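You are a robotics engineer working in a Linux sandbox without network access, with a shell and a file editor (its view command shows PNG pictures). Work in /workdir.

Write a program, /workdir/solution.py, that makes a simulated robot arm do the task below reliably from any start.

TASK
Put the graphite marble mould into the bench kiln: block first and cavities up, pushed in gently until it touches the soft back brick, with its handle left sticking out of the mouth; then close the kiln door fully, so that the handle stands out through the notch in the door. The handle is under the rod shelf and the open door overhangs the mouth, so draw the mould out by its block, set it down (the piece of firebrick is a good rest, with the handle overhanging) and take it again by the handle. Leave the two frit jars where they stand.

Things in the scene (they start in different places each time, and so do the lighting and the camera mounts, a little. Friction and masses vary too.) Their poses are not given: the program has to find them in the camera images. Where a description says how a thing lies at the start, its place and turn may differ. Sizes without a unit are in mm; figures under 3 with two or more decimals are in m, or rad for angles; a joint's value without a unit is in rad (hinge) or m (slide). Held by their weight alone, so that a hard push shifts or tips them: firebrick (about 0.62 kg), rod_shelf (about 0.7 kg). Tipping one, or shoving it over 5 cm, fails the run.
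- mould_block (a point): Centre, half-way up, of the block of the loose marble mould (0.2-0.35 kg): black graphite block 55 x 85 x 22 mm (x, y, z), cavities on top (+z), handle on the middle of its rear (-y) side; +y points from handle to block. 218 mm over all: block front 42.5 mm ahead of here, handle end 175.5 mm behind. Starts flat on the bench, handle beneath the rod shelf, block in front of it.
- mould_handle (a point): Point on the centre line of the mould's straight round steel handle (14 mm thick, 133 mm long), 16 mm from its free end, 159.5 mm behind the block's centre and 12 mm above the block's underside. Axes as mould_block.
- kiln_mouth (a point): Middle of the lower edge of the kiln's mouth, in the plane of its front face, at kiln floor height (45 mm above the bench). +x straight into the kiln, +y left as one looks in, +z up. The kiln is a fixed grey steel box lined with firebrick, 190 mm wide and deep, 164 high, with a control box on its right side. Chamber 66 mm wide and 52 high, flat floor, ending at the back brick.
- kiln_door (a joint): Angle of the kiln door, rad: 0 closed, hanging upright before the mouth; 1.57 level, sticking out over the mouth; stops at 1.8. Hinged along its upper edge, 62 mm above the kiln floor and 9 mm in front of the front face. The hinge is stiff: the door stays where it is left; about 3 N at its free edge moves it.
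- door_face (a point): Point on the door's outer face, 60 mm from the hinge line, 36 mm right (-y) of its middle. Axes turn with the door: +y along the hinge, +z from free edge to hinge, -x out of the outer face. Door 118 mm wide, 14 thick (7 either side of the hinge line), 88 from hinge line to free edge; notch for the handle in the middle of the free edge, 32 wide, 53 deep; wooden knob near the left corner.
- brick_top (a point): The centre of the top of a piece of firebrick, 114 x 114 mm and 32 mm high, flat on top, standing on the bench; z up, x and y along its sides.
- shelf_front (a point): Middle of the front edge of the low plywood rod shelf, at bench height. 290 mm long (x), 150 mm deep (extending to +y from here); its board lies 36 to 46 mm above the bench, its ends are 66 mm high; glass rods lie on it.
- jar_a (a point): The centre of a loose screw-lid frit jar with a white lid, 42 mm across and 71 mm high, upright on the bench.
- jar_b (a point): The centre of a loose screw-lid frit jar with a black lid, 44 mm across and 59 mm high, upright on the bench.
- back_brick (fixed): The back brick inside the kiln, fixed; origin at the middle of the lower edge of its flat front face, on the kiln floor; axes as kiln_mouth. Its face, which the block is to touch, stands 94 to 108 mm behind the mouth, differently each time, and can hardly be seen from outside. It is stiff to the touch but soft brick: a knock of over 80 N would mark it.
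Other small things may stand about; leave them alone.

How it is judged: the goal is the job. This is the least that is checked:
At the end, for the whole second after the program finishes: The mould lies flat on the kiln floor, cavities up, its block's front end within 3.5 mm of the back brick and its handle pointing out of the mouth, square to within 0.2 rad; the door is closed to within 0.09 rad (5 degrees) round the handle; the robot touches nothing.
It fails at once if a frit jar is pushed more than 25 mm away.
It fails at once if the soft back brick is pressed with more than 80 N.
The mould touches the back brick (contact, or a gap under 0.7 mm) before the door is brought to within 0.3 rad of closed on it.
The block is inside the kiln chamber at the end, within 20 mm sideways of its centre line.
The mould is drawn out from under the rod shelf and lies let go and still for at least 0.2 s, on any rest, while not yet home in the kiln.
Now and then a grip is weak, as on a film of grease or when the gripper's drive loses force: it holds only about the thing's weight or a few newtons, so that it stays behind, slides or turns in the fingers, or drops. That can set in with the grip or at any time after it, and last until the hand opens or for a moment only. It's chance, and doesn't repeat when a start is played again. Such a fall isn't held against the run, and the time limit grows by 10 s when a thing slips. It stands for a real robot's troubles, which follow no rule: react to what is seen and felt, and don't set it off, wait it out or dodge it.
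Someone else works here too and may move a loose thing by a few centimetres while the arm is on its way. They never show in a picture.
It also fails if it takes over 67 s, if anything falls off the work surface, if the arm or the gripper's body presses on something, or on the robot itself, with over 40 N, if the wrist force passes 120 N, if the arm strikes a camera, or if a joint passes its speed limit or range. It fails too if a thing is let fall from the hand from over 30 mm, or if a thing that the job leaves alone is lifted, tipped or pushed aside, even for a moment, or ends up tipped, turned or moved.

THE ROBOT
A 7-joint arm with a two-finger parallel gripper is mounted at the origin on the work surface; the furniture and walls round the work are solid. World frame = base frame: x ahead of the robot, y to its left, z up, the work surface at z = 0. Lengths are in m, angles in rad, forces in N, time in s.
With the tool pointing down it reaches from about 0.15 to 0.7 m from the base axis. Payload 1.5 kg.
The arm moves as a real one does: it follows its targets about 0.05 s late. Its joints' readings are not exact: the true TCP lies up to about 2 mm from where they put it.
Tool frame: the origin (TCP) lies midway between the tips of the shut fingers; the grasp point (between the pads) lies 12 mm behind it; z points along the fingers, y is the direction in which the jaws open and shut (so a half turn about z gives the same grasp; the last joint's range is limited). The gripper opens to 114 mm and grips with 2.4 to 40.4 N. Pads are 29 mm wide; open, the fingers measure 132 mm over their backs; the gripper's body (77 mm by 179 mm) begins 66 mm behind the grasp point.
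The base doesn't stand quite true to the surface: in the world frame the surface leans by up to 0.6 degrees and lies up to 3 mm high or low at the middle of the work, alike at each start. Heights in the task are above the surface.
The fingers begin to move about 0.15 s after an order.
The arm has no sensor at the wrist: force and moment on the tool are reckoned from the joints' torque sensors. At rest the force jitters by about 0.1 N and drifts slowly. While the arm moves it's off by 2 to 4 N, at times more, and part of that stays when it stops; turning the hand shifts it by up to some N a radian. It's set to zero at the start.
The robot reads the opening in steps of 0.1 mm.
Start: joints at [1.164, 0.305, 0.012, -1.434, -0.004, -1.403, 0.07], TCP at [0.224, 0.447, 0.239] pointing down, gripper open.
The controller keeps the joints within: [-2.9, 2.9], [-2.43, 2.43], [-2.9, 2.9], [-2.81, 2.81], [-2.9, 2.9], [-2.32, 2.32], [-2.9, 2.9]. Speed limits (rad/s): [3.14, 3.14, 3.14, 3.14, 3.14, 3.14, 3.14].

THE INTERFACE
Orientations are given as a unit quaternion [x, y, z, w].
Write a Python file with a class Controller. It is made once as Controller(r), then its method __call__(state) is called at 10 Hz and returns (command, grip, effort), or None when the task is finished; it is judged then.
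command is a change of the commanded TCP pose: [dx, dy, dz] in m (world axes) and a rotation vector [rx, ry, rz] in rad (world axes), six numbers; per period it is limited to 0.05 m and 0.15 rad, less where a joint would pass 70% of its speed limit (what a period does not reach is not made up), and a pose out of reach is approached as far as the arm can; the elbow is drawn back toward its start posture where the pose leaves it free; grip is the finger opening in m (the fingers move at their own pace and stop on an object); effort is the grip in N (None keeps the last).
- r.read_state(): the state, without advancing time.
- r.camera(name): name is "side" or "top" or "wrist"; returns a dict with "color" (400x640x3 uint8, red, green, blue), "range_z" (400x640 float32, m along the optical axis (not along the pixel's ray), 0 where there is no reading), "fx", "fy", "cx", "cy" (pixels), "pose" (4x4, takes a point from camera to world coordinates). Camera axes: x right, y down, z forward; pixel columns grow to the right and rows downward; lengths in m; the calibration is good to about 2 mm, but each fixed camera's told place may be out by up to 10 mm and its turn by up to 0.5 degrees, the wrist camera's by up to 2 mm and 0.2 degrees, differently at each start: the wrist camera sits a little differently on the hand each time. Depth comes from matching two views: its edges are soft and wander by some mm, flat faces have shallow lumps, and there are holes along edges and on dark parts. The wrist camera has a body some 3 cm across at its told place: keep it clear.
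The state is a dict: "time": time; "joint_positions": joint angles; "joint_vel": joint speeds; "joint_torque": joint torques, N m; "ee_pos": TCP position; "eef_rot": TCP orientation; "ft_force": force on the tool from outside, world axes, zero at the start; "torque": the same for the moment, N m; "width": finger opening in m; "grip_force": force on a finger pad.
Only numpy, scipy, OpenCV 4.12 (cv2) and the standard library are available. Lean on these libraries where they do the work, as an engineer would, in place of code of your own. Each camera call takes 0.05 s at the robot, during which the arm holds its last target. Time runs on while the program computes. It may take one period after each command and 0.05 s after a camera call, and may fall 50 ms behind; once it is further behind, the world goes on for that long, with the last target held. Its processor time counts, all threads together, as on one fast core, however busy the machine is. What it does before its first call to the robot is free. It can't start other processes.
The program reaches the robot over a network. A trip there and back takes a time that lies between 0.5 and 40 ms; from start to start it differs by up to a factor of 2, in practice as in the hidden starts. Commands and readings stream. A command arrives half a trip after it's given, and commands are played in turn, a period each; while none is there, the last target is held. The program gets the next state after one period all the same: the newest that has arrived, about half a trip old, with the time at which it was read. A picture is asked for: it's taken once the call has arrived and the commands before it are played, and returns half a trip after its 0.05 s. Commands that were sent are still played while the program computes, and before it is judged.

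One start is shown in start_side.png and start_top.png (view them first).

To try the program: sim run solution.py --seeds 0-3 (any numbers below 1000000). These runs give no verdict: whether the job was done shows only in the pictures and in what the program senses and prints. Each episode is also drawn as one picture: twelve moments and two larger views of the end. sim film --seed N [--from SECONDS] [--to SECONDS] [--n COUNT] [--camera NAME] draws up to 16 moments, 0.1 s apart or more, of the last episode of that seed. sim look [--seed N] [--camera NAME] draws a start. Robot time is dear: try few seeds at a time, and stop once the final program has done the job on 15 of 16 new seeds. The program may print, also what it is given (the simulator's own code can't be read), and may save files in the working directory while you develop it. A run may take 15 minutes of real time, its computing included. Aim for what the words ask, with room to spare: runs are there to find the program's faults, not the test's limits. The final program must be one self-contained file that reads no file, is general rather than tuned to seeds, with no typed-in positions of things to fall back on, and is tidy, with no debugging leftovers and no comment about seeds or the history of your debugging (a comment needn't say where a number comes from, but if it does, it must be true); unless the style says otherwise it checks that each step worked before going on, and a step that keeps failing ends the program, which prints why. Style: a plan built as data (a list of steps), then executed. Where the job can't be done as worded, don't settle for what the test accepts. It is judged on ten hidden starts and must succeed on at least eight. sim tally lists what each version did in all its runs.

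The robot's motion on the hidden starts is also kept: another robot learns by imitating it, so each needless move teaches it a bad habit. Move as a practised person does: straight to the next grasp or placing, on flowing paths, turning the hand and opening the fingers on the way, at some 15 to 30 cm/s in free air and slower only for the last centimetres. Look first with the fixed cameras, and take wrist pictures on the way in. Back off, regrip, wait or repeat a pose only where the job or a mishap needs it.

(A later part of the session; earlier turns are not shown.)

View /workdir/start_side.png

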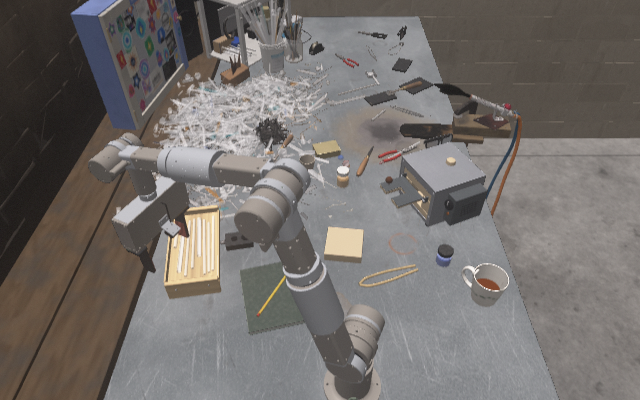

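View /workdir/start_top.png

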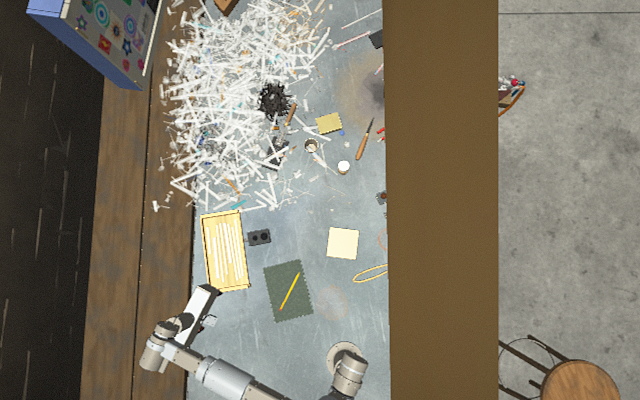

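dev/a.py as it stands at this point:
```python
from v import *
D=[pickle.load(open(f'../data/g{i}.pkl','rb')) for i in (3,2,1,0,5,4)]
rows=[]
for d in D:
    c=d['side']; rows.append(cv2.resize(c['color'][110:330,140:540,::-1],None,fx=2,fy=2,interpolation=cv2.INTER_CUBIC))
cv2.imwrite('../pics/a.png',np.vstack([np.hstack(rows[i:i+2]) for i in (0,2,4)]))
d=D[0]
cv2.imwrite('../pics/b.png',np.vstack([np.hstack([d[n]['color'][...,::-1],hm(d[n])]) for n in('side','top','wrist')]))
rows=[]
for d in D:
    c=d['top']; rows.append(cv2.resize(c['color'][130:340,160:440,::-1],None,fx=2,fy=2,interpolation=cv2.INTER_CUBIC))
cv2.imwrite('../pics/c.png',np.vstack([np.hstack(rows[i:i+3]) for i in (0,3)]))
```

```bash
cd /workdir && for f in $(grep -Il "film_48_115" /tmp/bash_jobs.*/*/stdout | xargs ls -tr | head -1); do cat $f | cut -c1-200; done
python3 - <<'E'
import cv2,numpy as np
T=[]
for n in [f'48_{s}' for s in range(100,116)]+['28_35']:
    im=cv2.imread(f'pics/film_{n}.png')
    a=im[0:225,0:300].astype(int);b=im[450:675,900:1200].astype(int)
    d=np.clip(abs(a-b)*3,0,255).astype(np.uint8)[60:215,40:290]
    d=cv2.resize(d,None,fx=1.6,fy=1.6,interpolation=cv2.INTER_CUBIC);cv2.putText(d,n,(5,240),0,.6,(0,255,255),1);T.append(d)
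T+=[T[0]*0]*3
cv2.imwrite('pics/a.png',np.vstack([np.hstack(T[i:i+4]) for i in range(0,20,4)]))
E
```

View /workdir/pics/a.png

```text
�PNG

   IHDR  �  �   ��Fr   IDATx�,�ٳ�[v�	�n���k���oN��9'OfJN+-˶�%ˢ��2vU@\�A��	�.�.����0��X.I�,�Ie����v�[k��s4\|��?`�x��<��?��k�Z�b��-JF�Ĭ:�
䒁�.�Q{�����{J��2@$d�3�`��q��������y�'���U"� d���(����6i��1,��) Hh�3�$pS'��R�$Q�QJBy��?�W�Տ�����{׏J3�)_��?�����?��!��0e1�IA��>���4�ް��fG����q������WC�S�'�R����.�� �B*Б�)3�V��P�
QW���0�3%0Pr���֙D�͕���Ӝr))SNҵO�Y�H�bu�����k� ���ڭ�����j�H�zo����n¬�c^x���Le(9���5��;Y�̅3�G*	]�k( ��qJ	k��l�ers��9S�y��͚���L3�a��<���ZΥ�-��Լ��̞)��p�ɰ�;�i\P��pUOh�K��	B�B��
{us���D�f��ĬϞ�<�}l�AhL��ݑ��wdy)����ӏ~���{������Ͽ�v9a���܇<$ש�v����������>�ӗ�^<��8�;<|�֍ag�Z?<��\\���3q"#%F֦�h�"������ټ��{}��/���ZmW�u����&���0;�1���/Rڹ{s_� Kk�chZW��/>)�f�s.�ӗ���
Pk�`�����1�Y+�̶���z,�{L�s AxPs�D�AH-";
Ęf��D"Pǘ�@7��z��EI��So�=`^���}dTK��.�֌��}S;a��	�i(B��92!#���sa�f(� Ț5!q�@DF��c(b]�!(@=8hR]�F�N��Z�S���
@-TXE0e�S���YG����5�qx���@
m�ͫhP"
� l�'��Z�@�z��;�NBB	PaSg��(�Fl�&�� �<HI�D�T���RF��a�G8���{��ȃ��S��TR�0fRFg���2���6O8f2Z�����ˢ(+1�Đ=�����,��S.�z���_�O���E�ټ��dݜ����̦�S`
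�DM;`#"S�G'@&��������U}}q����_���՛�I�bY�>}��Ç����wBbd �mb.,m^�l?Ń���\f��,˙V����m��v�쌋k����0y��Y�a�X	2#�3	Ta� `0�D�a��}N,��ː�ǂ�`�p������ۥ����i����N�A�ںu�ED&�	���&.�
����s��������W_~��o���b��#"�G@�]{뭋������;8\���uB$��F#�k[d.Dh�'���^\�͒
�{wv5`��0p"
�恳�wH���Y%N�j�qo�ڞ�������˹V��[�������i}1���������W$��ro1���J��~�g������P���ךw����_�'�䟍w��e���"������������zf`� b^� ���E*�i��4�v��ަ�%]�z|xp������k\^�,bȑf���}��qZ���~�/����n����@
a��@ʎ ����{�(���v+c	��w�8@0�lN��!ajއ�k����l�cD4�Q��qV���s�ck#�fk�S"���X�q�����4�Ŭ#�����|`��$�3��!zFt�9��� 1t4�4Z�@`�a�P�w���X�z��Ծu�$f ��ab�'H�s�$B��{Ì���T�i�DL��
T���8.��.� ���&�L�/Xc�z^������V�%dBDj��z�F��XT��/�z���xĦ�K�"�!RJ! LR:�[�`�H�j��� �6��d�65$ m�' gto��R�E@g.8R�'\e��-̷�4�B���Ӧ���Z)��X<[k��"�N-�D���RrW$�,�\)�Yω�6�A
3�@�� �r������i�]��Ts�	��O}Q/�v�-$�n���1�� �j�Uu��)!jX
�]���s �E�#`WJ������ne��j�m>��L��S�u�\�cN�ǽ�Lg����UJ�x�����=�9�rAmy�3]\���D��瓛7����4U&u�@�2�Nf��x�{��r(o�����?~�H�����ѫ���ϟ���W����_�y1�p!��DH�ܚR� aV�����{��o�������������r;
���*�")!���<����I ��-T����n��5"%	� �̑���*�45�%"��y'(��� I���F�3�e��ĥں�1��;�[d`�N�U1��݀A����z.��̆H�
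@�D��MT�5�ܚ���Ĉ*H�vI(�j�A����@G#P���Q; 8��ܷL���ds�K�uI�!��꭭3''�s �$ek�u��=�+���a�1 r�xӆ� c)�x�lzB�Ix�vnf��L�a��0�M0�P�)�m�CHjt�H)��Ё<<Z�S�ր��1����ܔ�HH�B�'TKY��
�Zg��B�8�1��Ԝ`F�j�3������æyBd�"j��5H��2���R�́ �) ��6
��n`D�(M�8Ʈ0�*H�[oi�K��o�I"Fʙ�����2��1�Ѻ������ZM�B}9춺�����p����,b�Ìݑ�"��	ԑ0��%`��	�-����ӀV5�H"Jʗ�'���ޭ޻u��W�d��O������;:��# t�p�b*(�y|��y_�M�W�����}]�ʃ\_�ς7����{�i
., ��;�/Ƽ��/���'B�8���4���o����?!W
�\�*�D�����k�?���w~��<�ϟ=�m޶�����竷o���mۨ��v�r��k8y�X�ۼ�0����~��ލ;o�.V�����������O���qI�|���W�OA��''g��[7�}��O����?8�ngϟ�;9�a��>&���`On����뷀hH���g_?~�XJ&mʩHF���0�{E��H��[;}�ݓ�M_��fz�{@
���$� c&D�@3e�&Ji��ޭ�$�T���p�l9���@�-:[�Ի�Ŏ�%y�(��ɼ	gv77�Ե�V�� ���Y���� �"h`M՝�0z�4Bo�ؽ�l}�!��# L-�# �=Y�<��=�Y#G䩶�R�@��d�f0WC�����vD	ЎC,RJu��$��D�	z��jH���4��@��
$��S�X:�ū�'z���w?���������_>�st� Fm,�;����z�_����_߇a�q�H�� �#!KV����ύ�,=���=}��ś�8m۶�Mrv���@����f��_~��������w�x���>h��S[����a!2�v���G�>��ƛ���RŽ�1���.W������r���G�h��
D��M�����ǡ�"E�c�C�0��] =""�)"�R���a�+"1�*I"�@�R̻��H֪'/^��|H���1�G?��<�l������Q���(��G���G.x��^V弨�O+n���wH$�d}g�D���f[��D�<���S%���4�]Y��z!m�d}�T�;�;�X���1:*A�pJ�o�.	{Q�e@3�Ÿ�
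���a�|y~J�R�`q��n����]��|s�����o~��_}��{ǇWv��|��O�}�G�<#P�������d}q��0�GN�o���/��rgLo���s��l#����������M�sj᝷�,~�ս�{�{�n�l<��qW������go�ػ��W��v�����/�}�ٳ�޵��7����O$���|��l5�?y�)v�"
.̝�E��P&a�
Hܡ!f�V(��Y��H@ �! 3)I����FX`5��dn�P�®1�Ő�s$MAɓYL�930��E�{� %!i��!�6"F��2��- ��Q(��%�1��!`s7��bPs��k�:�V��91 �{�}2#!EWNC��@�H�u)H�-Ԭ�� ���{tt�Z{D�����#�κ�2oQ��C
�ƅ�{�D�7������n�c73H$J�Dn�A���B�-B$)()"��R�n����9((o���������;wo":��7��g'���S��1�;@*��+��m;�����={Xi#�KN�#8�J�l׀��=��k9��8�lN����e½��X�G�HBY8H1�ټw F@ �F}(�z��,T;!c.�ȁ
!�y�d:c�Ē7�5���+o�}뭷���7ߺv�F�|y~v�˯���W��v���̓q�v�֍����Q!�]��S�9]�/����(���g���?�~}�bg9�/r�US��z��g_=;/y�4��Rﭚ�O�?�����8�R�%�T-��tU�HET��ug���|���{�'Lt��7�^���"\ZY��GG7�y�V� 2�{�<}�h
IJ�]5̉ �(�d�E���fDD!
�p�n���]����a"��@(�<M�0$r���r��[���CwF�H�`x�pZ��i��4��"@��i3�yJ�+F(��TKA"`a�@as$ 53SB���RJ�`S��9g�`	�) ђS$� dw�^+��0��M91K�H�aʜ�"�fr@���]Ո1I�0w lh�42��T��k�z�R����<.v��n�5/%
:T��A�u>�C��L^&����Z�8�PN���|s��lK
)�g%�=�x�����]�����o{��¬
�Б�0@�{��ޓ$�N$��B���U��NQ��T����a̡FL�	����߾s�믿��e�&� ����>�s��|��Ճ�O��h�,�γ�+7߸}�����<�f}��b�LP
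'AO�n��I�!1( [�4�J,�L6Ϗ��~�<�D�������^;s��۷޽��;yq4������o�1���o�y�Іql�X�9C.e�a�b��ս���W��l�><�ս��Ġ�,�m#e��w��w�Y��m
�!X$����Y3s�7�\�[�v��������_|��N�q����bgwgwo���{�n�P�p����>���W�ɘ}qYm}�w}x�ݷ��U�Z�V��g?܃zzx�C4ߡ��d}2=��ҏ��q�u�������ؿ{e�]~��;wVo/I�u�~x��"?޶�����'�w�c��ʍ�7�x�Ye'�y�F||t�ʭk������?����D��߼:�
S3�=�A���,�"AR��HҴ�L�{rr�L�̱�� �P2"S�uu��{��8 $�+!a�� õ�S�i0�#3N�lH;�&pD�]9(�%� �N�;�k�5I
uA4"7��0�9
��Q�5K%�*�&X�CO���ٰʽ"E��e��61 �H�ĹK��2B�Q�-1���� ��.ګ��g��۩!B)��mj-�Ӑ"�(��uB I�<OJ�]%%a֦�Ȓ��cf5�02! #B�DE�[7
#��a������#�yJ�P1���	�Á�!< ��gqՀ07�f���_�b���^�� �hkݬמOmFd%uw����bc�2d1rDJLF���m""DBr�h`B����x���43
�b��qQ���{���S�,�e�޻#�fĉ� �CR�4R������r���PJ��Q)�O~���o��ѕ��y}�bs����/��z;O�mg���������q�����ݚ���B���Ɉ3������B�h�HI���N7�Z�kk����=~���'�0�R�RvT&�@C��^��A O�I��_]}����i�M���ɮ)� F��v�
�#s�  �,$.�<���5��������`�V'r,��A��s�kCf$��HD�=S��S
�^��p� !$fbdO�QED{gaNC��{Bћ�3E�sJs����9����P7`� N AB� N������A�ֺ�Y�	0E���@ɑ��2l牅\m��`��^�eI=(":�jc�0S���L�ܕ" �Ǵ "�M+u��T��&����ݐV�DHN� �'W�B\�BD���TgU��1%��C�
;S��Ӕ�rrs3ﭙy��4��ʌ&�vv�эL1��D�`��":��ͦb�$ء2�u�Fmm-iY�H��������Cɢ����jgy�da˽�T���uI�X$��ק�=�^n�^�P�:8�z��q�;�����FD�"j�|X��y����ˋ镅*(:n����y�9CɩP@��;k恖X�9T텳���~*��"�M
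Cu���{�}�p��j��g�?z��������Z���P1���ne,fn	s%��3��;I� 3�Ѐ�0��c5'�ɵ�$MA]�3h����� ���M�Qv�F	�Q�)¤8����U��٪�j�i#)#Q�b�(a��ͤ���I����`D]7YVP��y*�;�3:��w� �-#	��+J��#��d� q��4Z��K
��VR	 �`�
�"ŵV��#%�^��w?��kW�n��o�����g�qu�p�#�P�"d4uC�Bݣ�Be�frU�0�N$���y��8��#2����,ZpqC`�6�<���sbA� 2�P&�6&��n@�R��B}�dQ��R8Z������"-�MPE�qwCAѾ!�S�{SN9���!84Fb�^=�5�dA��
$�W3h����Vavp�;݌-:rx'� �!��e"O�)�$a%Um�_���z��{/�D�03�,�`#��bW6��!�J^ 1"�P�@�ч$VD�Ԛ%�$q�.��+�EZ���>cH2/�9�(%���Vc�lHD)X��B8'���hE���X�5�{7s���{yj�@ ��%��0Sm-ǐR��JD� �f�
g�r�Nkzt����yz��a�<����G�i5�p�Z�;/�=�������n�SD�ANO����T����=�UO"�
[�D��{  ���j��#�h�uZ_v�-�a
D�m�R���R�1ɍ5-W~=��M{k��y���xg��U�����ZOI��gʌ�LD��0�BQ��C�9�R�M#�w�d�@(����)彈H�Ţ��w�v�/��^��/~|��Qm}�� PbΜ��\�]�-�o�bg���_,W���/���_-����yu�$\��wp���7޸��;�o}�Wv��W����7����
�T[EP"�7z뭷�޼���v� �$�) �Խ�������}X�}��7�ܺzx����ŰDD@������p}~~q� �8_9�"2�Ø�^^�_�>��w����R��}��:O��z��c�GW����m5B��ǲ�{ {pp|���s��X�����w��=���G�+�pǞ������>eX�K)s����b��F��_���[w��y�
�)sU3�>Ͻ�P&1at5�J�j�L����Է�ܮ�>�͏��O��g������M��|\�9(��D9+��"�����dՎ��"J �+��,��H��C�vIH�	��^Ѻg/y���U��Co&� ((
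*��2$q3M<PD��	0܁��i\LL���e �R�� 0N(��[,G�
l��澅$���e1,ͺG� uJ����BCm3g���Hn�P!��̾-e�c���Ȣn �Hcb��� CL2O�Ø!CD���SMMO�(����j;�
��K��y��!$&.���i[{��`��ٽ�e|u�R{00�� �p�>��@ ��"���dT@����Y��к:���(%�()�\j3b�D`T��Z�ȹ0Z��j��Q�ZxG@����@BA"D��'5�������$a���T�p��9�j:��	��#	S�Lf}j�V�	019%�@J�ݜs����I�#����ss��
wBASGF _�q
��n�a��L"��3A�"e #⠰�Disy�<W(	;0a*���^=>y�Cf�ǅ<y��˯�� �L�j�d�A4L'�~�E�l�v}���_}faj�&�n�[�10�@�����ݣ�ZmA6$�\�i��;�4���ݺv���?�_�|u��GG���Wg����������������?��O��v����|��yX@�"65��"���2
,J���%��'b2��n/ֳ���0�TD�\���x����n^{��7�vv~}���������>s�EȐO�>�o��������7�~�͗ 1�Ums"*,сE4�&����j��nj��f�v|pt�����p��%�N_<y���/~�G�G���"���x�Ɲ������x��]v����UC�2�Ԛ"�;GfNC*G�
f�H���p���S!� ��v^�,�� ktDb��_�"ܰ��f�!Wm�(/���bSFI���J��<;��0�p��р���LF�L����Sɜ�Z�a@f��,ɬ��D�jJ��"S�̎���������Q����Q�j��	R��,@�2	{(r��M�(���֍hêv?�?��������N
nJ��s.a
�[���u�.�Ug� U-C� �^{�7 K��u$��0@HRJbT�n
.��ѻ# 3�Y�=C��j�ֵ�j�2)�o�T��I�`;��9[t�J��jJB�$4$ɩ�l�KS�#e����Ș8�D��) R.E��mM����V���@��6/���ݶ�}D���5��I�f��yH���L]UmbY�0D�u;W��YVC���lZ�0trN�Ő;	K���R��j����.v�agL+N�̌�J��5
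��M�T���o���s�����W�������Y�QRF"\�"�k��]#н�HX�U�=�e�)�j��D:�8B�z�D��C14%c�A�`��:o���6�-f�	<pHdj����98 �m�8��K	��Y�6�F*YJ@C|}W���-�oB�� ��Ls!s#U����h�Дm�5� �����s���Q�kc��
�Hܴ����l}m�n��49&��A�����m��JT:���S^��޵ױ,׸���m�f8��o3�vqe��CM���4iXT�����EI���~J�a�4���r�Z����NY��������g��On\?p����z�iV����#�ܨz���re}�|��m6���ɏƕE$
P��A��(Q��@��=��8ò����<'�0@٘���;�Չ�<9#x�Tr�5z�B��ZU�Y.q��ڣc>($��۶���+�Գ�A`�.�� Z�j�3OHHPBU�%/�p�A)�M�������l�}��	��Wc�{/CX�*�a����C��E.�#�jI��ju�`tx����y���a��i��� ����\�����R$y��
����A�A�{Ps_jo�^!0X  K2���ID$b�������&�yJttUN��^Ճ�\hl:�8SB�!<Zm�J�9;X�U�b�hhZ���La.�j3��\:aQ7
���uWEoM�K�0���G0pN)��9�M�3D' SB�0x���$���2�ā���V289A� BQ�p"
s#�v�q���f\"�חۜ �H�H"��Ռ)�d� ,���{�"�H@�D�lB����op���P8Ks.�T�6K�y�)�h`�>'�]}���,0%�J�=��/���5�@I݁A���#`�����us�0d75���S�-x ��Z�X���*e����Nm��@�@Ft� �%[�Y�Kn�CwNR�I4Ըp[
y1�Dr9�
X泓���vsq�*%N"������o�$t��� ���M�zɋl�>�����ꬦ+D̐"��-�a�NLS�+�;�ʶ=���e�y���T�pIv^��qQ�h��chw�$�N0�C��'D��`�h��	90CE0AAs�uO��Zsg�$�\��3fNX�[Iyg�	�"/�j���2��<�4�y�e�z���SD���3�<9TV
c�)(�7%b��r����9�;&6EN����~�'q�����{\��|��w)3zo��z��\_��|^�~6���~����aw��fs�������mn����7�����O./o�>}��On~�����>y��6
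N�@�PF��p������R���'_��������²�Ν�Œ��r�ub��sU���Ã���"a��������b�����f�ɣ���.�e7�@�n�./����ӓ�y�y��b�`�(��7O�<{��E�^|������_?z|���ȩ������u���a�w�Wyqgux�%�x}=?���I��z�ub��ވE��W{:|;ݒdaR���}�
D	2pSK ~�t����4��;�1K�O0a t7#w.b�` �2[5�ܧ!��Ccf ��
�����3k"V�HRD����� c�\�6�����.�Ln�DL j�\������������<1`�T��E 8"fbe(���  vaa�֝p2�P��p��rmj:w�^QXуH� 4<��,�!	�:��\;BђD�6m6S��?$
&�Ȉnʔ�T�m��!�oeM����}��fL���Y��!�w�(�8(�hSHj&����ʂ,̌�!��	H��TrJ���D�o�e�0ש���*, 4�I('$�]!��y�f��{�z �uJ��@$�6���Zs��q@�a(;U"���v�C��M'�TuF#]���M���S��,�SNZ=��r��
���r�h�{�R �=�M	x5��?��컱ֶm�p��A}�L��~����ڻݿs'�������~��w?�t�?��?~��ݥ�f�X>}����壇|�񣷗7�B� BYu�s����G�^=��j��=||p罗ϟϻc��u;Hj��ؼ0	�7���o�w|t���Z/�E�����y\È��ˣ���߾z�Z��ǒ��m��ϿXﭏ���
p;���j�s* �)�2QD��"�Gr�LYt�X(/+���݈�0:X�%eOI���  .©�� e��LL�8�<$@��{m��Z7�T�@�ֻu� j}&��l���i��5�yD ��e�Ns7�N��<)�$�ݝ&�	����u�0 �D2�A��a.�"%����Ek�# ���n���ݐg��D�.�]"	! ��2
@��a�L9�%��@�\t�!������w,cޖ����=$�e�P!�(���)R��nT�V�Ӛ/���j5ܽ��Ef�S�'��(w�l�w7UG~Lppm~�p<HF����0�(�@P��D)�hi�s��f'n�^�w;l��L�������)�J�u�H�'2�<@�a��R�D��x*��հ���:O
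�O]ۯ�y��������n7�:�״X߽wg��}��w/ޜϪ#�/���wO_�}�J�{����G���_>��w����zH���'���"`�����>^�ms���j���{{��x�xoQ��������J���f���胫�{����'�i���z��'��e�}���j�y�������Z���;گ~���w�o����v��������
o�z����֛!$r�^��r#D����D���{&}�U��ݝo=�l�@)����@D�lZQ��1 PtuHX2y8� �A aX K@d0&�u�R�4z�@�LI���g&W  ��ɐz7���v7l:E:�J�ȷ��рј�y��T4,31�a88#C��"�j��
cdusL9S�QSd�^kB�Ī�L�Ð�#H�8��W�['���=�����0�N����G��S�VEe � @s-�
T��Acb&�@$*8R
�u�y���
�p&vF�̃d�n��hCZ8�V#s����h������z��pwf ���v��4�pi�;;�$�,�=< ۴�1�R� �%���n��`��4p�ͺ!# 9P���$N&����6�@��MG"�Dk��eH�Y8qx�j 	����脷i�pJ�Ւ��G���1 �ڴ�R���=@ �a.KG�uNi pr3!vH:kf�����r	5 
�BILMM��f����_^m.�^�;��aN��\�X֙0$e�p�2�^;Ar
"�fZ(�ݹ{prj�Y��{��zs��郟�ɯ��n������W�O�����ݮZ�w<P����C��W�W���8�ݽ��훮����'/_��ӟ~��_~��g��K����b�ӓc�/���O��!���?Y����zu|rru�����N�1���?|}�]�|�������'�^��w�ή�����f�\ ��zo{s�X�����M������
)'��ج�ۄ		-񨦹$� �ܵ%�p�F#,U-��͹5�20�u%S����Pg�1��]�� ("!	�f);	�ZDt�h3�)I`U�þ��9�+@�$QkH���x;!N$�&��R�	�z�,o�U"$ª�3�
����U��� P��&ª���i��-x�H�"�\'�@`<<��f��0�X5c&j�"@��]��!AF¦�����\5�Z3�����0��w�p�;+�0�Z]��Z���o����["�L�޺��è]5TH�(��f�Zo��V�w'�ֶ�[J���RfV�h
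ޫ��!#yxB���f�Xrt��e1L��nm��H	!�A��b'���l�P����i TĈj�7 �`f�֙��-��31j��3�AT�1(��\����Hf����6H���z���b��(c��պkGu�9��H��콙dT�0o/�G�r�؝�À�BHԴk˘�k�*A���h)��;
��+;Hb� ��D���&$�F�]�+TP
�D�Vq�l��f�J�wW�w�������J}�*�j:bmڙ��9�{��2��i��Y�e�%��]�N�i��K�d)ɪn�18�Tv��s��c�`ɉ}��2o�1E1����j��_��``m�$��z�H`��` jWk˒��#�k{���jq�����>�I�6� /�;$�p4�^!K�Dx�dv���RU�s
!�X'�ԡ�\�[���� H� �\�M�E}6Ӕ�[$75N���
�0r�wL�2�U�L�}֔" �GƖp�L�����:s���VA8�T�<�0dw'�����*br��N�Õ$E���{W�N��lA�႒� �(�6A��B��$Gs��ڎ"��Hը��0��	�	���u�)��UMȁ�S�k�/�ŕv��ڍ�k$F7�!�T� ����3����>�e��)92��-ea��~Kv
8d�;Ș|0��U/$ �*��6�Ot���]Z�
�5�q&����RB`�4�%�����B��������09������pه�}�*%uSƄ����Q���|�T�0-։d{�~�{Y��_���%EwEC�D	)����n���'�L��m��ȴ?�X1o�����	��|G2�!Qw��k���G�\X�C�i6H�8\���R��,��n�Gq�01�$�Q��6қ�_��L�2,""@b
H�YF�(aްC�(�6D��ծ�Z�@i7)e�$Xk�W�TQ0%W�� �Ԧ�}!a�R�)'FŪ�>C�Y ��fmЭ�!Gְ���\EXP����a�YԈPD \��Q���G��C02	�,&e��\�.��rq��!�)��A��e�:WDF�Iz���Y�Q���< ���8�a1B�PӮ� ��L%��Ab�Ld���
C���\$�b���O���X(0��r���B2ݻH�ۚ�u8A��j�%%YLҸ���id�	�x8�J���U�5
6´Kòy�tߡ��u�Xoc�l�/}��|p�C �i����  �@�L[ CPJҪ��C�;'f7bj��� i�wWDG>���jj
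��SPQ�rJdl;��M��U��H���r ��)1Rt0W� h��s�t������`�qs>ݜϻ��{I2Q�l�*3��p0G�\rT��Ɯ�},э.�Z�]����ҁb�����r�H�!��NW�������tۆ4Y������r�WW/޾ʠ�j��P�S��A�I�cC��H��!cFrNy��.�]���^�x6כO
�u����?<"�}�v����7F�F"A�)�� ��%Ew���4&�� k�ٱ�zL�����~��߹su��/�}��z�mUa.�$�����y�c,z�͚G� 1'3�@ce�����8�LI� {߉ddJ� $E��@ � %D�:ǐ� *B�� nD�EF�ՠ�wvB� ��� HP �B/)�UA"���
	��� �L�)"��ku�N%Ũq�9实XH�eQY0Io[��v�-�(04KX0��|ݫ1D@�a������Thh��R
��¬�m+$����f䴩�kO9o�/r�W>/ޗ�D���L������pl�#c3S�I@��������ހ��n�%��ξ�K[���nJE�m���=��|>�˫����	b��#=\���C1,3�p���N2 ��n7�����*zJ��n^{{>�/IYh��+�s�j�b{�u��
&��bZ�d��xH�c!O.kHY�̆�S*�m�toZ����Z��N�܆%��X�vd��V�w��:�����7��5�#�9FUO
H�(֛��]gk%�;1rb�M#<<K0�j}ow1}���m�����G�w�>y��W�kY�}��'��l����G{7��6��J��wx���tM����_��u���ͳ��m��0�g_|vzx|vr�����z\����7Oonn>��=`�^���0$�p_��R��޾>s~�D�a�h�j���ϟ���G'�����B����Rv����qE�R
d]A2�c&��,�C	C՚Jq�p 6�U�A�0�7��f���*�w��Q$9 �v���� ����XJ�������:@����Y/��:A�I��j]�@�("�>��AX 2��2GS#�������E
��1#�ff.,�X��kS�@&�..m��91"��-��RbN�������L=@�ϵ;�����AjS�(�X�s�[/��ơ�S-)�������4�5&J)�i7͜��z�H�g����R2SA��2�PT��0�XA P  	5b7��2/H`ۍ7�6["F���#u���e	��sb� k��M�@�ln-	ik���p�IZ�0{�
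�ꗟ<�wg[��V�	�1r��o�e�,��:��J�]%�����ON�����]�}&� vq�n�^���f7���z��f�iϟ|��������������ѲL[�je�Ӓv�N>)�|���go����v�`���ٽ������N�>����~�����������W����_=��ѽ�w�n|_���Ǐr�y^.���Wzs���.�
< truncated lines 175-2361 >
...���/�� +�1g(��`k�f�����F$�����~�\�o[�QO6v�9�7i^S�rA���>���c,;\�+��W�I�21��(��)���� QC��sE�G �b�3(�E�
!*��|R6y"�S[�F*ׯ.r$`�a�Dp��E�N�6i'&,DN
tj����X�fX�¤q��DHFmX9ӲJ�Lc���
�V�&�۹�XCy2A�e (�
C��E�R	���@/n�H���.�%D���_���+!�2]�%(ӜU�Hŀp�z��oH��"J��Q���! 6�}��!*�%8�e�m�k&�9��$�
[�U���w`���y�LB���l�tc!�HXo���?y�/~�������?�e���U��'��woTb��6=�C�Hi�1�-s���2��30#�"�;�g31V����۶,:lVL�� �Z#V���#��
�lau�C_��������c�=|��'@Ͼ�㧯�a�dhBi"���zY!bF�HC�e9�2�<�?�����w�h���>��,�(�yY�T�G��~J�~#s`-�����x}��n�� b�����U�b��Q�Ą���vh2"�!m�]�M��B���\��a(4��Ts�Ԓt��%�@�RDaW�eI�ӓ�s�N
Q�r컈ڨ�����eo�#������No�ӴS�Xn��#͜	���UTa����h�󸮎psX�ݙ	��6 ]Kmxh�j��]H�nܘ�Yz���{����zZr�1��`R�&x.?��[�1}SD���T+p�lK#���yQ�Ҹ�Pk��r�Q On��8&�fBA�����*d ��( L�2��b��[Y0^�2m h�3R �z8�1�
b&`c(�J'��,ncxbM�Q,2=8�7p�` ��*1(K_ۭ�@ ƞE�$XQ�$+�P&&	�%#�qmp��(D�(��='�6m�a�B#�ӛ'꫇W��̀�I#�֑a�I�^����[Ϟ��\�'����z�מ���/>�����Ko�)� 2cyz�#m����6��s��O����>���ɷ��7aN�}^,�+r
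0́c8�#��ji���D	�J��������]�y������vVYlmh��Za��=�`�����tE�8��$���Ŭ��J��(��b�B��`�Ev7��&��ro�%�{P�i�>l�C�B�ҏ�cܜN�_>�K'��N��>k���JV�eʼ��dID���+�؜��c:f��Ji�iA@
U���m�,�b.�HQ�s+JD �V�>/x�[qk���"B���3&�$���9�J'˿��?�]�?|�Y���z�tV� 2*���n����^�i:C D9!q@v�B"  D��7b����W,2Bn��H W{k�@^��<�s����.���8���	}�º�$�k`���q���/��Ǿ�DPW�-# 1#8 K
��jB!T>�z����;�?#DV�D�U���:."��9E�.��}�,�9bum�ۦ�N@TV�E��ƞ�2�kT��9)��� qwfi+}�������
l��?ӷ�q��/����������fζ_�܈�6��]@� �� (!-C
�b,톀� @v�TF� �R��GT�'q���ű�6i�X���لE��d���w_~������'�5��e	$�(�(�}d�8b�LLn�23�lg�:���� ��*5�V�����f�;��,T%p�.�M��r��,�@�}*�i�3(p��cV s�J�~���]�EX��EjL��i��N�acY伅."�/
��r�V��JN�3���"3;�g&�1RF: �6 �+1/��n��$�7��}���MeAD��\��2���K� D���0����O�|��7*Y��>�=f�8p��>�aDۡQX2	�{�u'O�PU�
��逄	�Y�E�A	�=�e�	{%δ����1p@��� B�����?���7?���I0�"q��Hp	K��e�$ *��~����W���ړא)3-� QV1C	k�3�DD�yvUD�P)�I���>�HUۜ���� ��@E[&2u�Q\.��f���a�lv~x��x�o���ay�P���@�4�2sAqcO�`d�Y
���l*�܉��2cL�ڒ#�MWY;VO@�D�`�&4��I3#�.vy�\��AT��e %�63�P�Ht) �b�B �*@���gT )r�E,�#sl��62����Ҹ��H�����C&,=9�2$)[���j��l锈Ť����}N#������R�\%k����$��Y�����S'o��L�G�^�؏Zf�,� 
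̘ ��M:;Ug�i{�:&K�3��/����k��ºDDX�-�Z���U<k/��d��J�Jo��:|��b_v{O7���M	I`B� i3�M�B%���,���i]Y��J�h��P>/4��f�^��\�0�#=��KI`�2�, 	������/��X=���<�����˛X�
��R��� �RW]�9��h��4 ]�UnN��t_D��	��{k��c�e� )�11'�9�Z�����5�8��i�A*�L ���V� �@DȈ�� ��D ��a�(]��ð�p02�VCaAT%��������&�t��(B�J* �"���]��vq��9�*v�eT�N5'�U�E1�HKH� ��B.AJ*�БP
qF���w{�[������U��L"X��Z�E8U3�0rќ����o���}dBXZ�����HDj�"V����-�F�B ��rd����Bf�`q@�"��t���[��4��*�4M,��r��K�8�  ��]�"�Oҏi;b�m@�y�'8A@e � ���A]T[���i"�n����swJʾ��BR	$�L`�9��
�f�W�  s��X�/���(�pO��ܸ�,���D���挚4����",F��hkMc@RA#�V����wa�~���P���xq��2f�lG||~ghT�V�P]U����.g������8&y^�}�Hѱ�7O"��>���!�v	���OA�s�Q %�U[[%�q�ŕ�*�(ДW��9���.*l��H���H�
I�Ah	߉�/FEHE�����8�]�!�{�*Bʀ�iI ipU}�^i���
�y��00x`FR�(@.bD☓;�*�^� e���L@BZ0!3(1"'Ub��BչʴS�zdF9 f����1��/���D ��vM�ExVk�q-ƣ"@�dRū;�-|li�6��� Η/���/�Ⓩ?��P�	1*Jf!%���ǻ�n�ȷ��.+������"�"#0�� �����%�'�p�wKx|�	�{XY#�^
��YR+��Řs; �4��lgU�����f؞��H�,�f1P�*P��q>s?���t8!�N7D��>��b*���@�����L����K[GzV�r���o�<�.� �E��h��8Wil������R�h��!e��7_���<ZQ��H�dn�r����cxՂW/�5��D�΄�����XD�{� 9��X)w@BBA��FN�r�
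{W@�N�8�$��Of$ �+�B�nڮ��f�P��qy<�k�}dt����T�1D�U[�a�|�������ˏ����9���x���o��w����2�������G�'o<{��"ҡ�
SE�Ye�����Bͬ��@��fL�y�� �*���y�ƀ��y	s�lV,P��8-�X$bt,1�"^% � ɀ���`�f��(�慄B	�"��� �-S@-C�5҄5��w@&�$Z#F���k̋,��wi"�G 9 kX ���X�T�#K
M`���ɽ���.�r�%BBq���R�4d�!�(� �(�L�ѷ��|}���o�>��̝��)KzR��Gz��bĥ�d6L��2 ��z�',��QYB��G����o�����zx����w�����n���`9�����W�}���~���*�Ȓ���fL Đ����(�Y̓����X�P�~���}&� ���౻�6.�Yڮ�
W%%9�q% @�G�X������DK��ӓ kZW)-�]�S����%l !%�{I,怺.��P ���e�ۜ��ȅ��)���,���6���{��.9K�� ��I|D`�?�z����ƛ�z�����oM�k$��]"\zO��ɪ"$bd�D` &��k1���I]x:�Mg������q�Y<��Y�
�"<"���8+c�4
�p�'D��QcEQ�k���y�	*glZR���D�h	�:�[t@ HR�c�P�l-�Q ��Hꊜ�L�²�B�U(�U	(PX�Ӝ(����6�Jd!����tT4�uM/�$!!�°�eɜX�����4h}g��S��Q����A���@�*a{f�p����~���/�篾y��Ƈ'�I�
� Ҫ�Ȱ�	*���0��́I$L�UM�2����a������ۛ�WϿ���O~��o������7_{}k��"�Q���o�����ym(T�'�t=� w�im�FGJ�>93Q�3}� �0BA�:!�R9�
U�q�� lQ-�{LO���J�՚�a��;o�J��[*#zJg"4�2½�
 �!�����x8.�m9DY�$]��	��E��nnkﻎp����9g" ���~۞L��l�Ѫ���h�Zڼ;/�79�*]�B��F�\ԹR���E�i�3"}e,Л��nvh:v�4 o��E�qYڒ�6fuh����u�z*�D�}�|]��~�����qѣm/*��e϶���c��m�
,�f���d�6���x�d�BI ��̘�1d%)YĲ��N����")P��e��xh��5)#��3'3_͟��t��Q((IX�E��Z�<��K�����|Z�eYm8�d�MgՌ�I�Q YIȵgv*�'��~豏@J]dWaaU�0��D���Q$C���L9q�]�ݝ@zB qZ�c�9��>�%�=;�&cw��b&���Y�
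Rz	#�e�sx�������H*�2���w����9gf�

+!�u;����bj2}NJ*@�RtC���%;�*�6��&��TH��G��������_� MOF(������Z��8�O�x�f����[�i=iV%���w/Ie@ d  e-O�BH����A��h�ۈ�1ci���k��]�1W�M��H�aﶝT� 0�� $�DA�RkHB	�s��J-�"�y�I�[���/c����
�0���<o�"���H�m�"Z�Ե!��x��O���O��6��o���{�����}�����O��Nc��u�͋/~�ˈ�K��؟�W�Sc����i@>C*�d�,hH6Ɔrz��̂D�u��
=�t\�8��#qD0T �6
Lf�� G�
$(%=��=����\ ��@ߧC�1���AP�pdV�j�\׶��L�x����j�����N�p��wtQ��i{X��aY�4�R�Z�˸T�y�ν':s�J���Î�������l�.��7����G��"�Nt �`��8�k�Ǌ���!�����x�j.])slf�ߘ%f,�����;�I�9��@=�t�t�n�8a�=M�p�9
E�I��҈=�[`D@9HS3gQ%�0(&`�}
��u��H�e;��d� �.��Q� �����a.� ��*9zq\|G�bwĮ�y����v�d��4DМ��XŨ��9�9���eAPk1&$�HF�/�r$�a�p~�h�(N�b�}�P��4\z����?�����{��ł+��
#���0,���"��<�8�������E3�ͳV�d��e0�MT@v�5�5g�oƚ�>ΗK��C[��Z�������O���e{����?}��o7��P�=
�	I/6&� c�C� ��6 ��3�++	7�s/F,&ڶ��cTu��������*-U�Ø�!��12*��=!�R�����P�D@���W�ǯ��,MZg��(T�g)�6Yzfa�<>���~y�lo���r��������������?��'���ǟ=�_~���OnN�x�镤�	.M	+�;`Ӵy\qx��:
/U{LCD���I�ree�4�ɟ���[���Ͽ��ū�Ϟ�a�f&,U�8S���tއUغ�*V���(��VӋ�tsc�Qs`a�Ӿ�������/���������|�p{��ӏ��_5}j��QnOfe$2���4�a�ADɢi�j<ΒBڇɦ��,�����<�k&&g��A0g��@	܍��oL]	63i-g������F��@( 
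F���5"��<[L��Ʊ,m�0�QY�A�qb��	B�>)���W���<o�Ux��1�Yɍ��S���I����t�l�#}��im"�~��Y����ޖ���������߸�]�@Kd\���K�᝸��ә���" �EG$�� �+:������a������EУ`(�j+s�=A��H�h� g�6F��ȁ�	�RD��
�h,f��u�ME��8��R	sN���v���fP�[cBw��*�U�nQ� p�La ш) PP^�@}=�9I 31sS�Q9�����vY��0���m	��TT\D^XY���6�~�|�
� &Ć/^���������W�?{���)��x8� �贄J	�	yX�4�Ĵ����D !��Xey������������g������]~�������_�����|���W�r8-R����йZ����-��W�J��Hت�Rlخr#������$D�2�.�-�-��B�	K�{�,��3� �7�۴袈��'
��e�M-�pEN����&:�0I��k�6���G2Ey���)�(��� e\D�c"i!#z0pƎ(l͖y�.7O�<�㰴+awi:.an�L<�="��f������Nda�ub.�8{V�v���;$��}L`�6:�υ�2���Fyi=|h?ff�qk,����V��H\���!ж-�����,�L�r�;�^��@��X������r�\I
0LF��D�t����s�'bFd���vP�B�5�fsfIS�,�к~E���]�!��ȋ��e�����A�AT�R@�m���~�}*�`�c:�6�Q��	��,���sb�ufa�0g���\�H\Rڬ�Y$��E��;�-Td b1�yF�BI"�����;�0����2�}I7%�#�|�P���I��7�~\P�}��
����bt��ކORʘC�!*�4��Č>�H����.V�Pln��H���.cY�.���IE5{�T���J� 	UQX�s\��e�� !w�pf�,@nS�!ք�	� ��mB"!�aő��miQNE�JB@��Q�I�����ʬ�$��AcL����#�I��T��U�j��U!�\X�ZL@	��\ˁ
UB������#*eD������l1ˆ�9m��s����|3�t�>=!�k 2#DRDQ���0 Y��B�N��N�g�fv���ԲNOn��~8�C��2�܊ #�9�r�N��v�D�Ȍ�B@����rf�6 �E$l4�N���,��Ut�1��6(%��0
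�j��Xĭ'����fDh�*��g�T����X�`�����aMڴK$��"}�݌��Y�3�zy��4���{y��6(���*
*	��y��LkWd@x��o�ݟ�髗�O�=;	Ĺ;�C��gE،9vH�a�ٛ��
R����q,fJDQ}�ɳ��_�������O����ӷqs|]��ǻH���3�tiȀX|RLU������Ec�h_��A-m�x���sw(�����eVl��T�.��RQsNAr�Bd����q��]�N�@�,J���f�Hbf₊l�F`�y���*+�B*6�i;#�0���������̀��Pi�Y��z5H��'7�2���^.
ں��-/�& AEQ&�+��.rZo/��?t��������Ɍ��PJ�ɐYQ�z(˴�V�c2 R�a]�q�"�鹡s)�{f%`���H�2 K�%T:�Za�B��].���"�aV�ڠ����^MnLli�P8�;7�f	�M(|2�{b:

��~	/s2p2�(�И����XY��x	�&U�c�p�������{��� ^zo� ��9-�QX{�T��Z�R�󫇯��|��ӧ����i���vqB,� *��&��I p�cNK���bf��$�*f
b��#������Z�}���O>�͓gO����Nx���^{����^~�����=�����,z~,�{�rPF�,s��7���>������?��[��`c���T�ӉR�QJ]I��}T�Z�'JD�қehAT�'��Cז�GC��� �F��ɪQŐJ�ݷ@gl(����1��� �*�A��k��	1��H.v��_�V���gO�}�+Gn
FUP�G�Hb������ss  �H ��++�x2��>�(A�_������f��Yz�#�o�}N�Lf239Yd��nu[�`ɂ�d�B0`�����|�!@m�����I�*��d�g�{_D���?"k����4�J�
O�y�l��!�|��������ߞh� V!�9����x�.,#{HA&J3q�<���vw����ٴ3�h1ش� �֋����O'(�Lր\�����hj�^�:$�� �@R�������h��ixT,�Xl�Ƕ@Ϣ�~�uC�Qx
 ��a�p7ի[]�K�Z���zw{�/$j}a�{P5>�2���n�_�Vݞ e�4w������.���$4 Tk�X��,��`˜��p����U�-�I9�i�3P�k���p?��D%(��x7b������#j�2���0�p$�8����(E�� TV��U��Q����
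i#�{8a��� �(��vt��X�1"8�#GcJ[[L\�D���=��2�13�S�,����e���O����ll7��7�������x�)!�SN "� ���P�0S@03�J܂$DLլ�6��F���?�_>���?�{w�����G����v��o�_����ܽ|}=����ݻo<����g/[oʊ��b�:�������
L��<����B�º�@t @H��܆K���D����/�/[�w.η۳�h�)���"���t������6  �y�nD����H@�HI�,�e]V����y��}�ŝ��ߺw���y =~����������w��������W�gӫ;��o�>����=�����-��ڎp�������G�z�'}����m��IV�m��r"$F�꺶Sh
��n�� ��<Y&Dϵ��	�o�Y�i�;-<�1,T��K����`�� �n����U�h��I o�=`��i���	h��*xg��I�����d.DD"d�FX)�5#�4)�����>2jA��32��"-ܙ��X�2����1���� D�LT cP������Da�D)�.�a*�-Q���|�g
�i��\�me)<���|>ߏc_�T�D��l�r_c*�����G;�fF�"�!4�i����*Ʃe{�Y����b�!9��!�9#1ȯ��ٮ���`�L`�2i5���\f�c��־*�4�}-����\��/�B*m�R�\��>�s=,�+��i qؼ��ׄ� SQwC� @�@BL)ʑݒ"21-�R�օ)3!���l9N���'"�
a!*֍*$Pf�3D�wG�fy*��R��<���@���_��?|�>����߻��7?��'�����������O=UUddI�$�62)"��:"b�p��X�vsu����?:�s %r�*%[��<���ʈ	��1,D
Z7� �Y/��96� ��#N�K�f�����@�6�n�zr�pk!�����)��:Џn�h(�ȑ50�G")��'%9#0k�� ���9b�h��wHp�*֏��[O �bv-et�h�AUu�#Ba�a��@I$�NP�� H"b@�b� ���C���@�JB����It�#2����х Zd���[����
J���\��AnX�a��0�1;%�e�&\	�zv[���׻�0y�õx�i�7N�`ސZ�N�Y-����%��_λ[#��L�a��(�ӹ��C��>��*#c����_���G\��� +~EuwN����2GsH ��0��,=�321�ƚ8	�z:�H`8$C ��b���J�G"�G��31f��L6Zd�1B����T��!�=	
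S��%�3C
�fL	��	K6�61!�
�X�8m�Xojف� $ �X��^�A8<B�J�h��F �@��K�]���y�"aΙ֍DZ_(����;o���?{�����_<{���4׭R�v��q�^����ӷ�����O������Y1��C�-#89�ExY�8��#Y� q ��B�Eq�e�M$hm�"E7$p*�����x�7!d�n�nC��EG,ʅ82����H
d&wa�K DbL@)�L�4�VtJ a�L�浭_����$��q�
C*\1U*@$:��:�|֚ ��g�������������������W��>��:��NS�)�9�����v�?{���?����n�G�H�H�DT���	}9����@&r$p')�(}t3"LrP)"E(ѡ�J�֛%�*�!i I��-� l��'�2�����|��_}�/����f����a_-������n�����g�~�/��?���
�@�[��Q�-f
 P�A���[�B"�{h���i݂B���pD��[-!mX�&�&ڑ��l�������������������k(U��#C(���ŗ�WϞ<���}��߼���[g�r]t��ݚ��� �ZH	2��=����G�l�*IZ��ь�ZJ6�6�2���Z�a7+���Bl}S7��<���Z��()�ru���!�n a�S
nAu
P�� u�� ��-x\�YT�[�ͱ����;w�:7���i�ެ�L��2*�+��X7��m]6-����n�[n=qx I����`�9Jsg�J@, IL"���Z'��(*�8F�O�*��n'jÈ$"CӖ IB��)g�urd��0�3�'��*��ZJqs�f�	�E90ON�dp����fLD@ K��!H�摖R$2�
�A*`zK��RV����.�?���~��>�X����i������X�{ KAfF�a�6��;��@�@���:����ǅ���R)�T��˱���%�wC�$d�㲼z���7_�����f{ּ���c �����K����������>��_�����ˢ�̩С9�2��#��־�^���֭&O�1x���G �YϞCw��wt<������
H�Q{D�!���q90*2B�rK��s��q)Z5�Х�B@��`�Ag�� C�0+��0z�uIE6�*b�ݓ�)��X��b	�i�0T$�!�		"�	�B1%�J�@0	��ԽcR�d� ���H�BBh�ྐaF�v���oܹ�٧��w�1�#�B9�e���������/^������[o?��v�P�z
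��8N2�p�=K7��6��!i���\��h8)y`,��ͺ� ����$V���ޕ�p�Cֲ�$���f*��*�@��W�I�G��u&\��R�?��,��q��ϙ��������|�;Y��Ӑ<
�� ��II	�@(j��4[X�@#qH�� �ci0�g�9c
V�&�с���ŭ�ۯ��F@��YU�<@��1Y	�a�8�w�S_����V<�P?� ��2G���%�|uAa�d�ɭ_W7��ޮi{7˕��ZDiC�K9;��y}6����p9�V�� '�RT�̒��D7��	!R�-���ҔU����0bޓJQDF�0O�0L�Ϊ��ͪ@A!Ȟ=<E%	��D��ad���
Np�p��}`f�{Cp�9�2Q&13"`�6��R���.,�	I��D#I���0|t��t��X4��Ԅ�d����X�^ܾ�����W�������jٞ�:�,��(����/�_��7>���|���*�س!K��ʄ澮6W�u�iS�E=k-s�T�u��<U���c]������i3�mPD.@�)�8���
)����R��[�>����$\H�<=(9)�˱	w�������mJa�~����K�����І�� "��c@�c��&eg��ڙQ�F4���ܖ�5a]sE��6-���Z���ú�$��1o�xg;��y[{��i7օws��h��V�Mm�p�Jv�L�f�U�ϵ�J�#=:c�-ˤ�]T�s@�`>	�Sh�V�-ZX:4`
"$�fʺ҈d
�Bi`9�Q<�8��*P#�p��`���a� ��(�q$,��)�(CZ$A�Y�z�b-�rtª��|�~lY� !P���T ai�0F$`&fC���RT�[$�'�a�[�P�2p�<�-%K�z@�-i8!3Y�ȣ�1*XA���(��a�%a����9�~��[�]����e�e�)	"<A��
�L�`T��`#�Gj%z����wn�|����g�g��������O����ݙ�@�2a"N4n��������}���޾���mل{FRe�)��K��z�L�1F��ɫ���It#��< ��G�W.(2�Ȍ"�p�������n.�ñ�_�|ݳjM�$z@zB!���wL�6��t~v������_�_���o���ͯ~���{�
�f���0��)<\5���0F,���ɚ�
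R$׎�mʙ��>�5 �=���Zg[�h �����X&�^�#���7T�p!L���۞eCʾv��c�&��X�����L[&(=3FgsSҌ�0ڬ��JF��ƭ�;�go���ן�����fH�-)1뇫��\_>}���/���/��{���筷R�!|5a"�2	1�r�f�������v\���ef�p�8+R�H\�v������3T$
�⃉#���Nm,��c0UDG��c����%9�$e�ai��k_���30�h�[���1T�
�C��&�	s:	{H�p�S���f݈��#$G����K��[��<�=�2B@ �'�§���E%_ۂT�B   
zl�4�AD�����­�m�LB����pN0�� 'Hr�'�d��1�
����N�^^���w��4W�iZ$�&�H�D���.D�pz�<{��ჷ�{���sR�AY-�3�	""��<�" ��%),�!T����[o߾x�ó�N��|������'Ϟ���5��d��$�n��m��������o]X{zy��}��6�&H"ki����L"�{6��FX
P�T%���-l4�ra%�3W�$Щd������\?qhK_Gt�R�\�JI�����5 ��c���~������^ެ��|����'_<�T����������{o>���-�yY`��Y!�,�a�55{7$43�p�T)�Aì�2�� 0��(`J�1�������ƄHDޛR	߁FHw�9!��rfP��C����Q�
hU'H�-�kz �h� EB0���ѴT��=|Ydڠ9��짔�;DP"I
o>��׷v�`��F���I1�O��p[Ҁ<]�G�"%�Ʊ�b��V��7O۫���&(�Bm�$��!Lu�6LP�p0_���w� t����`b���uA��H�Da�f9ϛ�WW3ge6<��E��b1Dg4`��&N�u��G_�7�^7gr��I���=R�f�Z��10ױ2���끅�a��;ᰢ�e=�:�R
�adp�l�pw'k�ȉ�"�(�0A�fI��IlR� e�`�fL�L	���HB0��Q��mVu��*�c�N3#Q	N�g��"""���$G��n�=Q���,S�L��V���":A�"����Jq��!X�h�A��3�*efՒ��@����K[&�3 ܃#��6�QI��M3�'Gu�{v
�P��Q��s*�'WJ
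Pp����J��V>�Gn��Hw_�o����׏-�=\�D0͍�%N��o�xC)I����_���6�׏_D����?!��_>~�ëO���0�}��7�?���ŭ;����i�p@��	��#
BB����$B�p""�%����Fɴ��0��Uu���xO���>�DDaћ�`,c��@�P20����6�̂BZ�� p豖R&�ḧ́������1�#�a�.u�=�tK@j���[+�)��)���baV��X��m�$.B$BQ�� �u/�.���C(�T�y�3CP�Gv�"m�AT0l�$�`wV�D�,#�
F����&&�.��am*ҡ9Zb��w#��Ŧ^�a��ۛfӼ�~(��Ҷ^a�~�(�bRz���c��}V�P�*�H�d"�pG�t?v7CHO��iͧ*iI47D,HA�'��T��B$�4�؎����G�7�9|T)������%bб9 fl�%u�P�Gx�$� E)9!����a���=�$�J�� 2u�~J
o�9��ճg���뛫N 0a�@=Y�(��Uv�Ӻ^S4sP�d���>~B�v8�F_�~]�	߸�3m6s-	�;)��ȪB$��L�DG)|h�0q UV��J� �i9X�S 2((�Bx�����{`&x��\�g!8S��A},��� �#�"� "WE��"��نY&'��#���~%)�EŇ�j$D3�@G4�8�> 1
(��������f� ��j���nEk	<,nI��F����R
1�N�'t*�AnN"��ĉ|$h�$Le�죻�E8�����Ãj�!'�4U72k��a����wW�o�=ߢ��f�Ny̶dRc*�p}sS���`�k~u5���`|�&cV�&����m43�x���������,�#	�m�Y���4ۃnd�2�:z 7�*n��g�p3�s�/7o޻�9 C��Ef�VX$әm �$ �
#�s��/Z��BZ �\�f�>��d��\�M#9Q���R�x[�	����<�� Ѕ��Ra&2�`##�����7J��,��9
"��UQ̇&`*&��� �A�^u֙�"�3�YF eu�� z�ȵp5`K+���ƫ�zs�u�|3o��NLH�9�:!�pV������O�ݹxp���z�����/o��n�����nLIL=��B� F�Pd% [8f"D0"uq�����;��W�^�:���}���_>�|����'�>��Owu������"�mp�����}z|��ٻ���
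```

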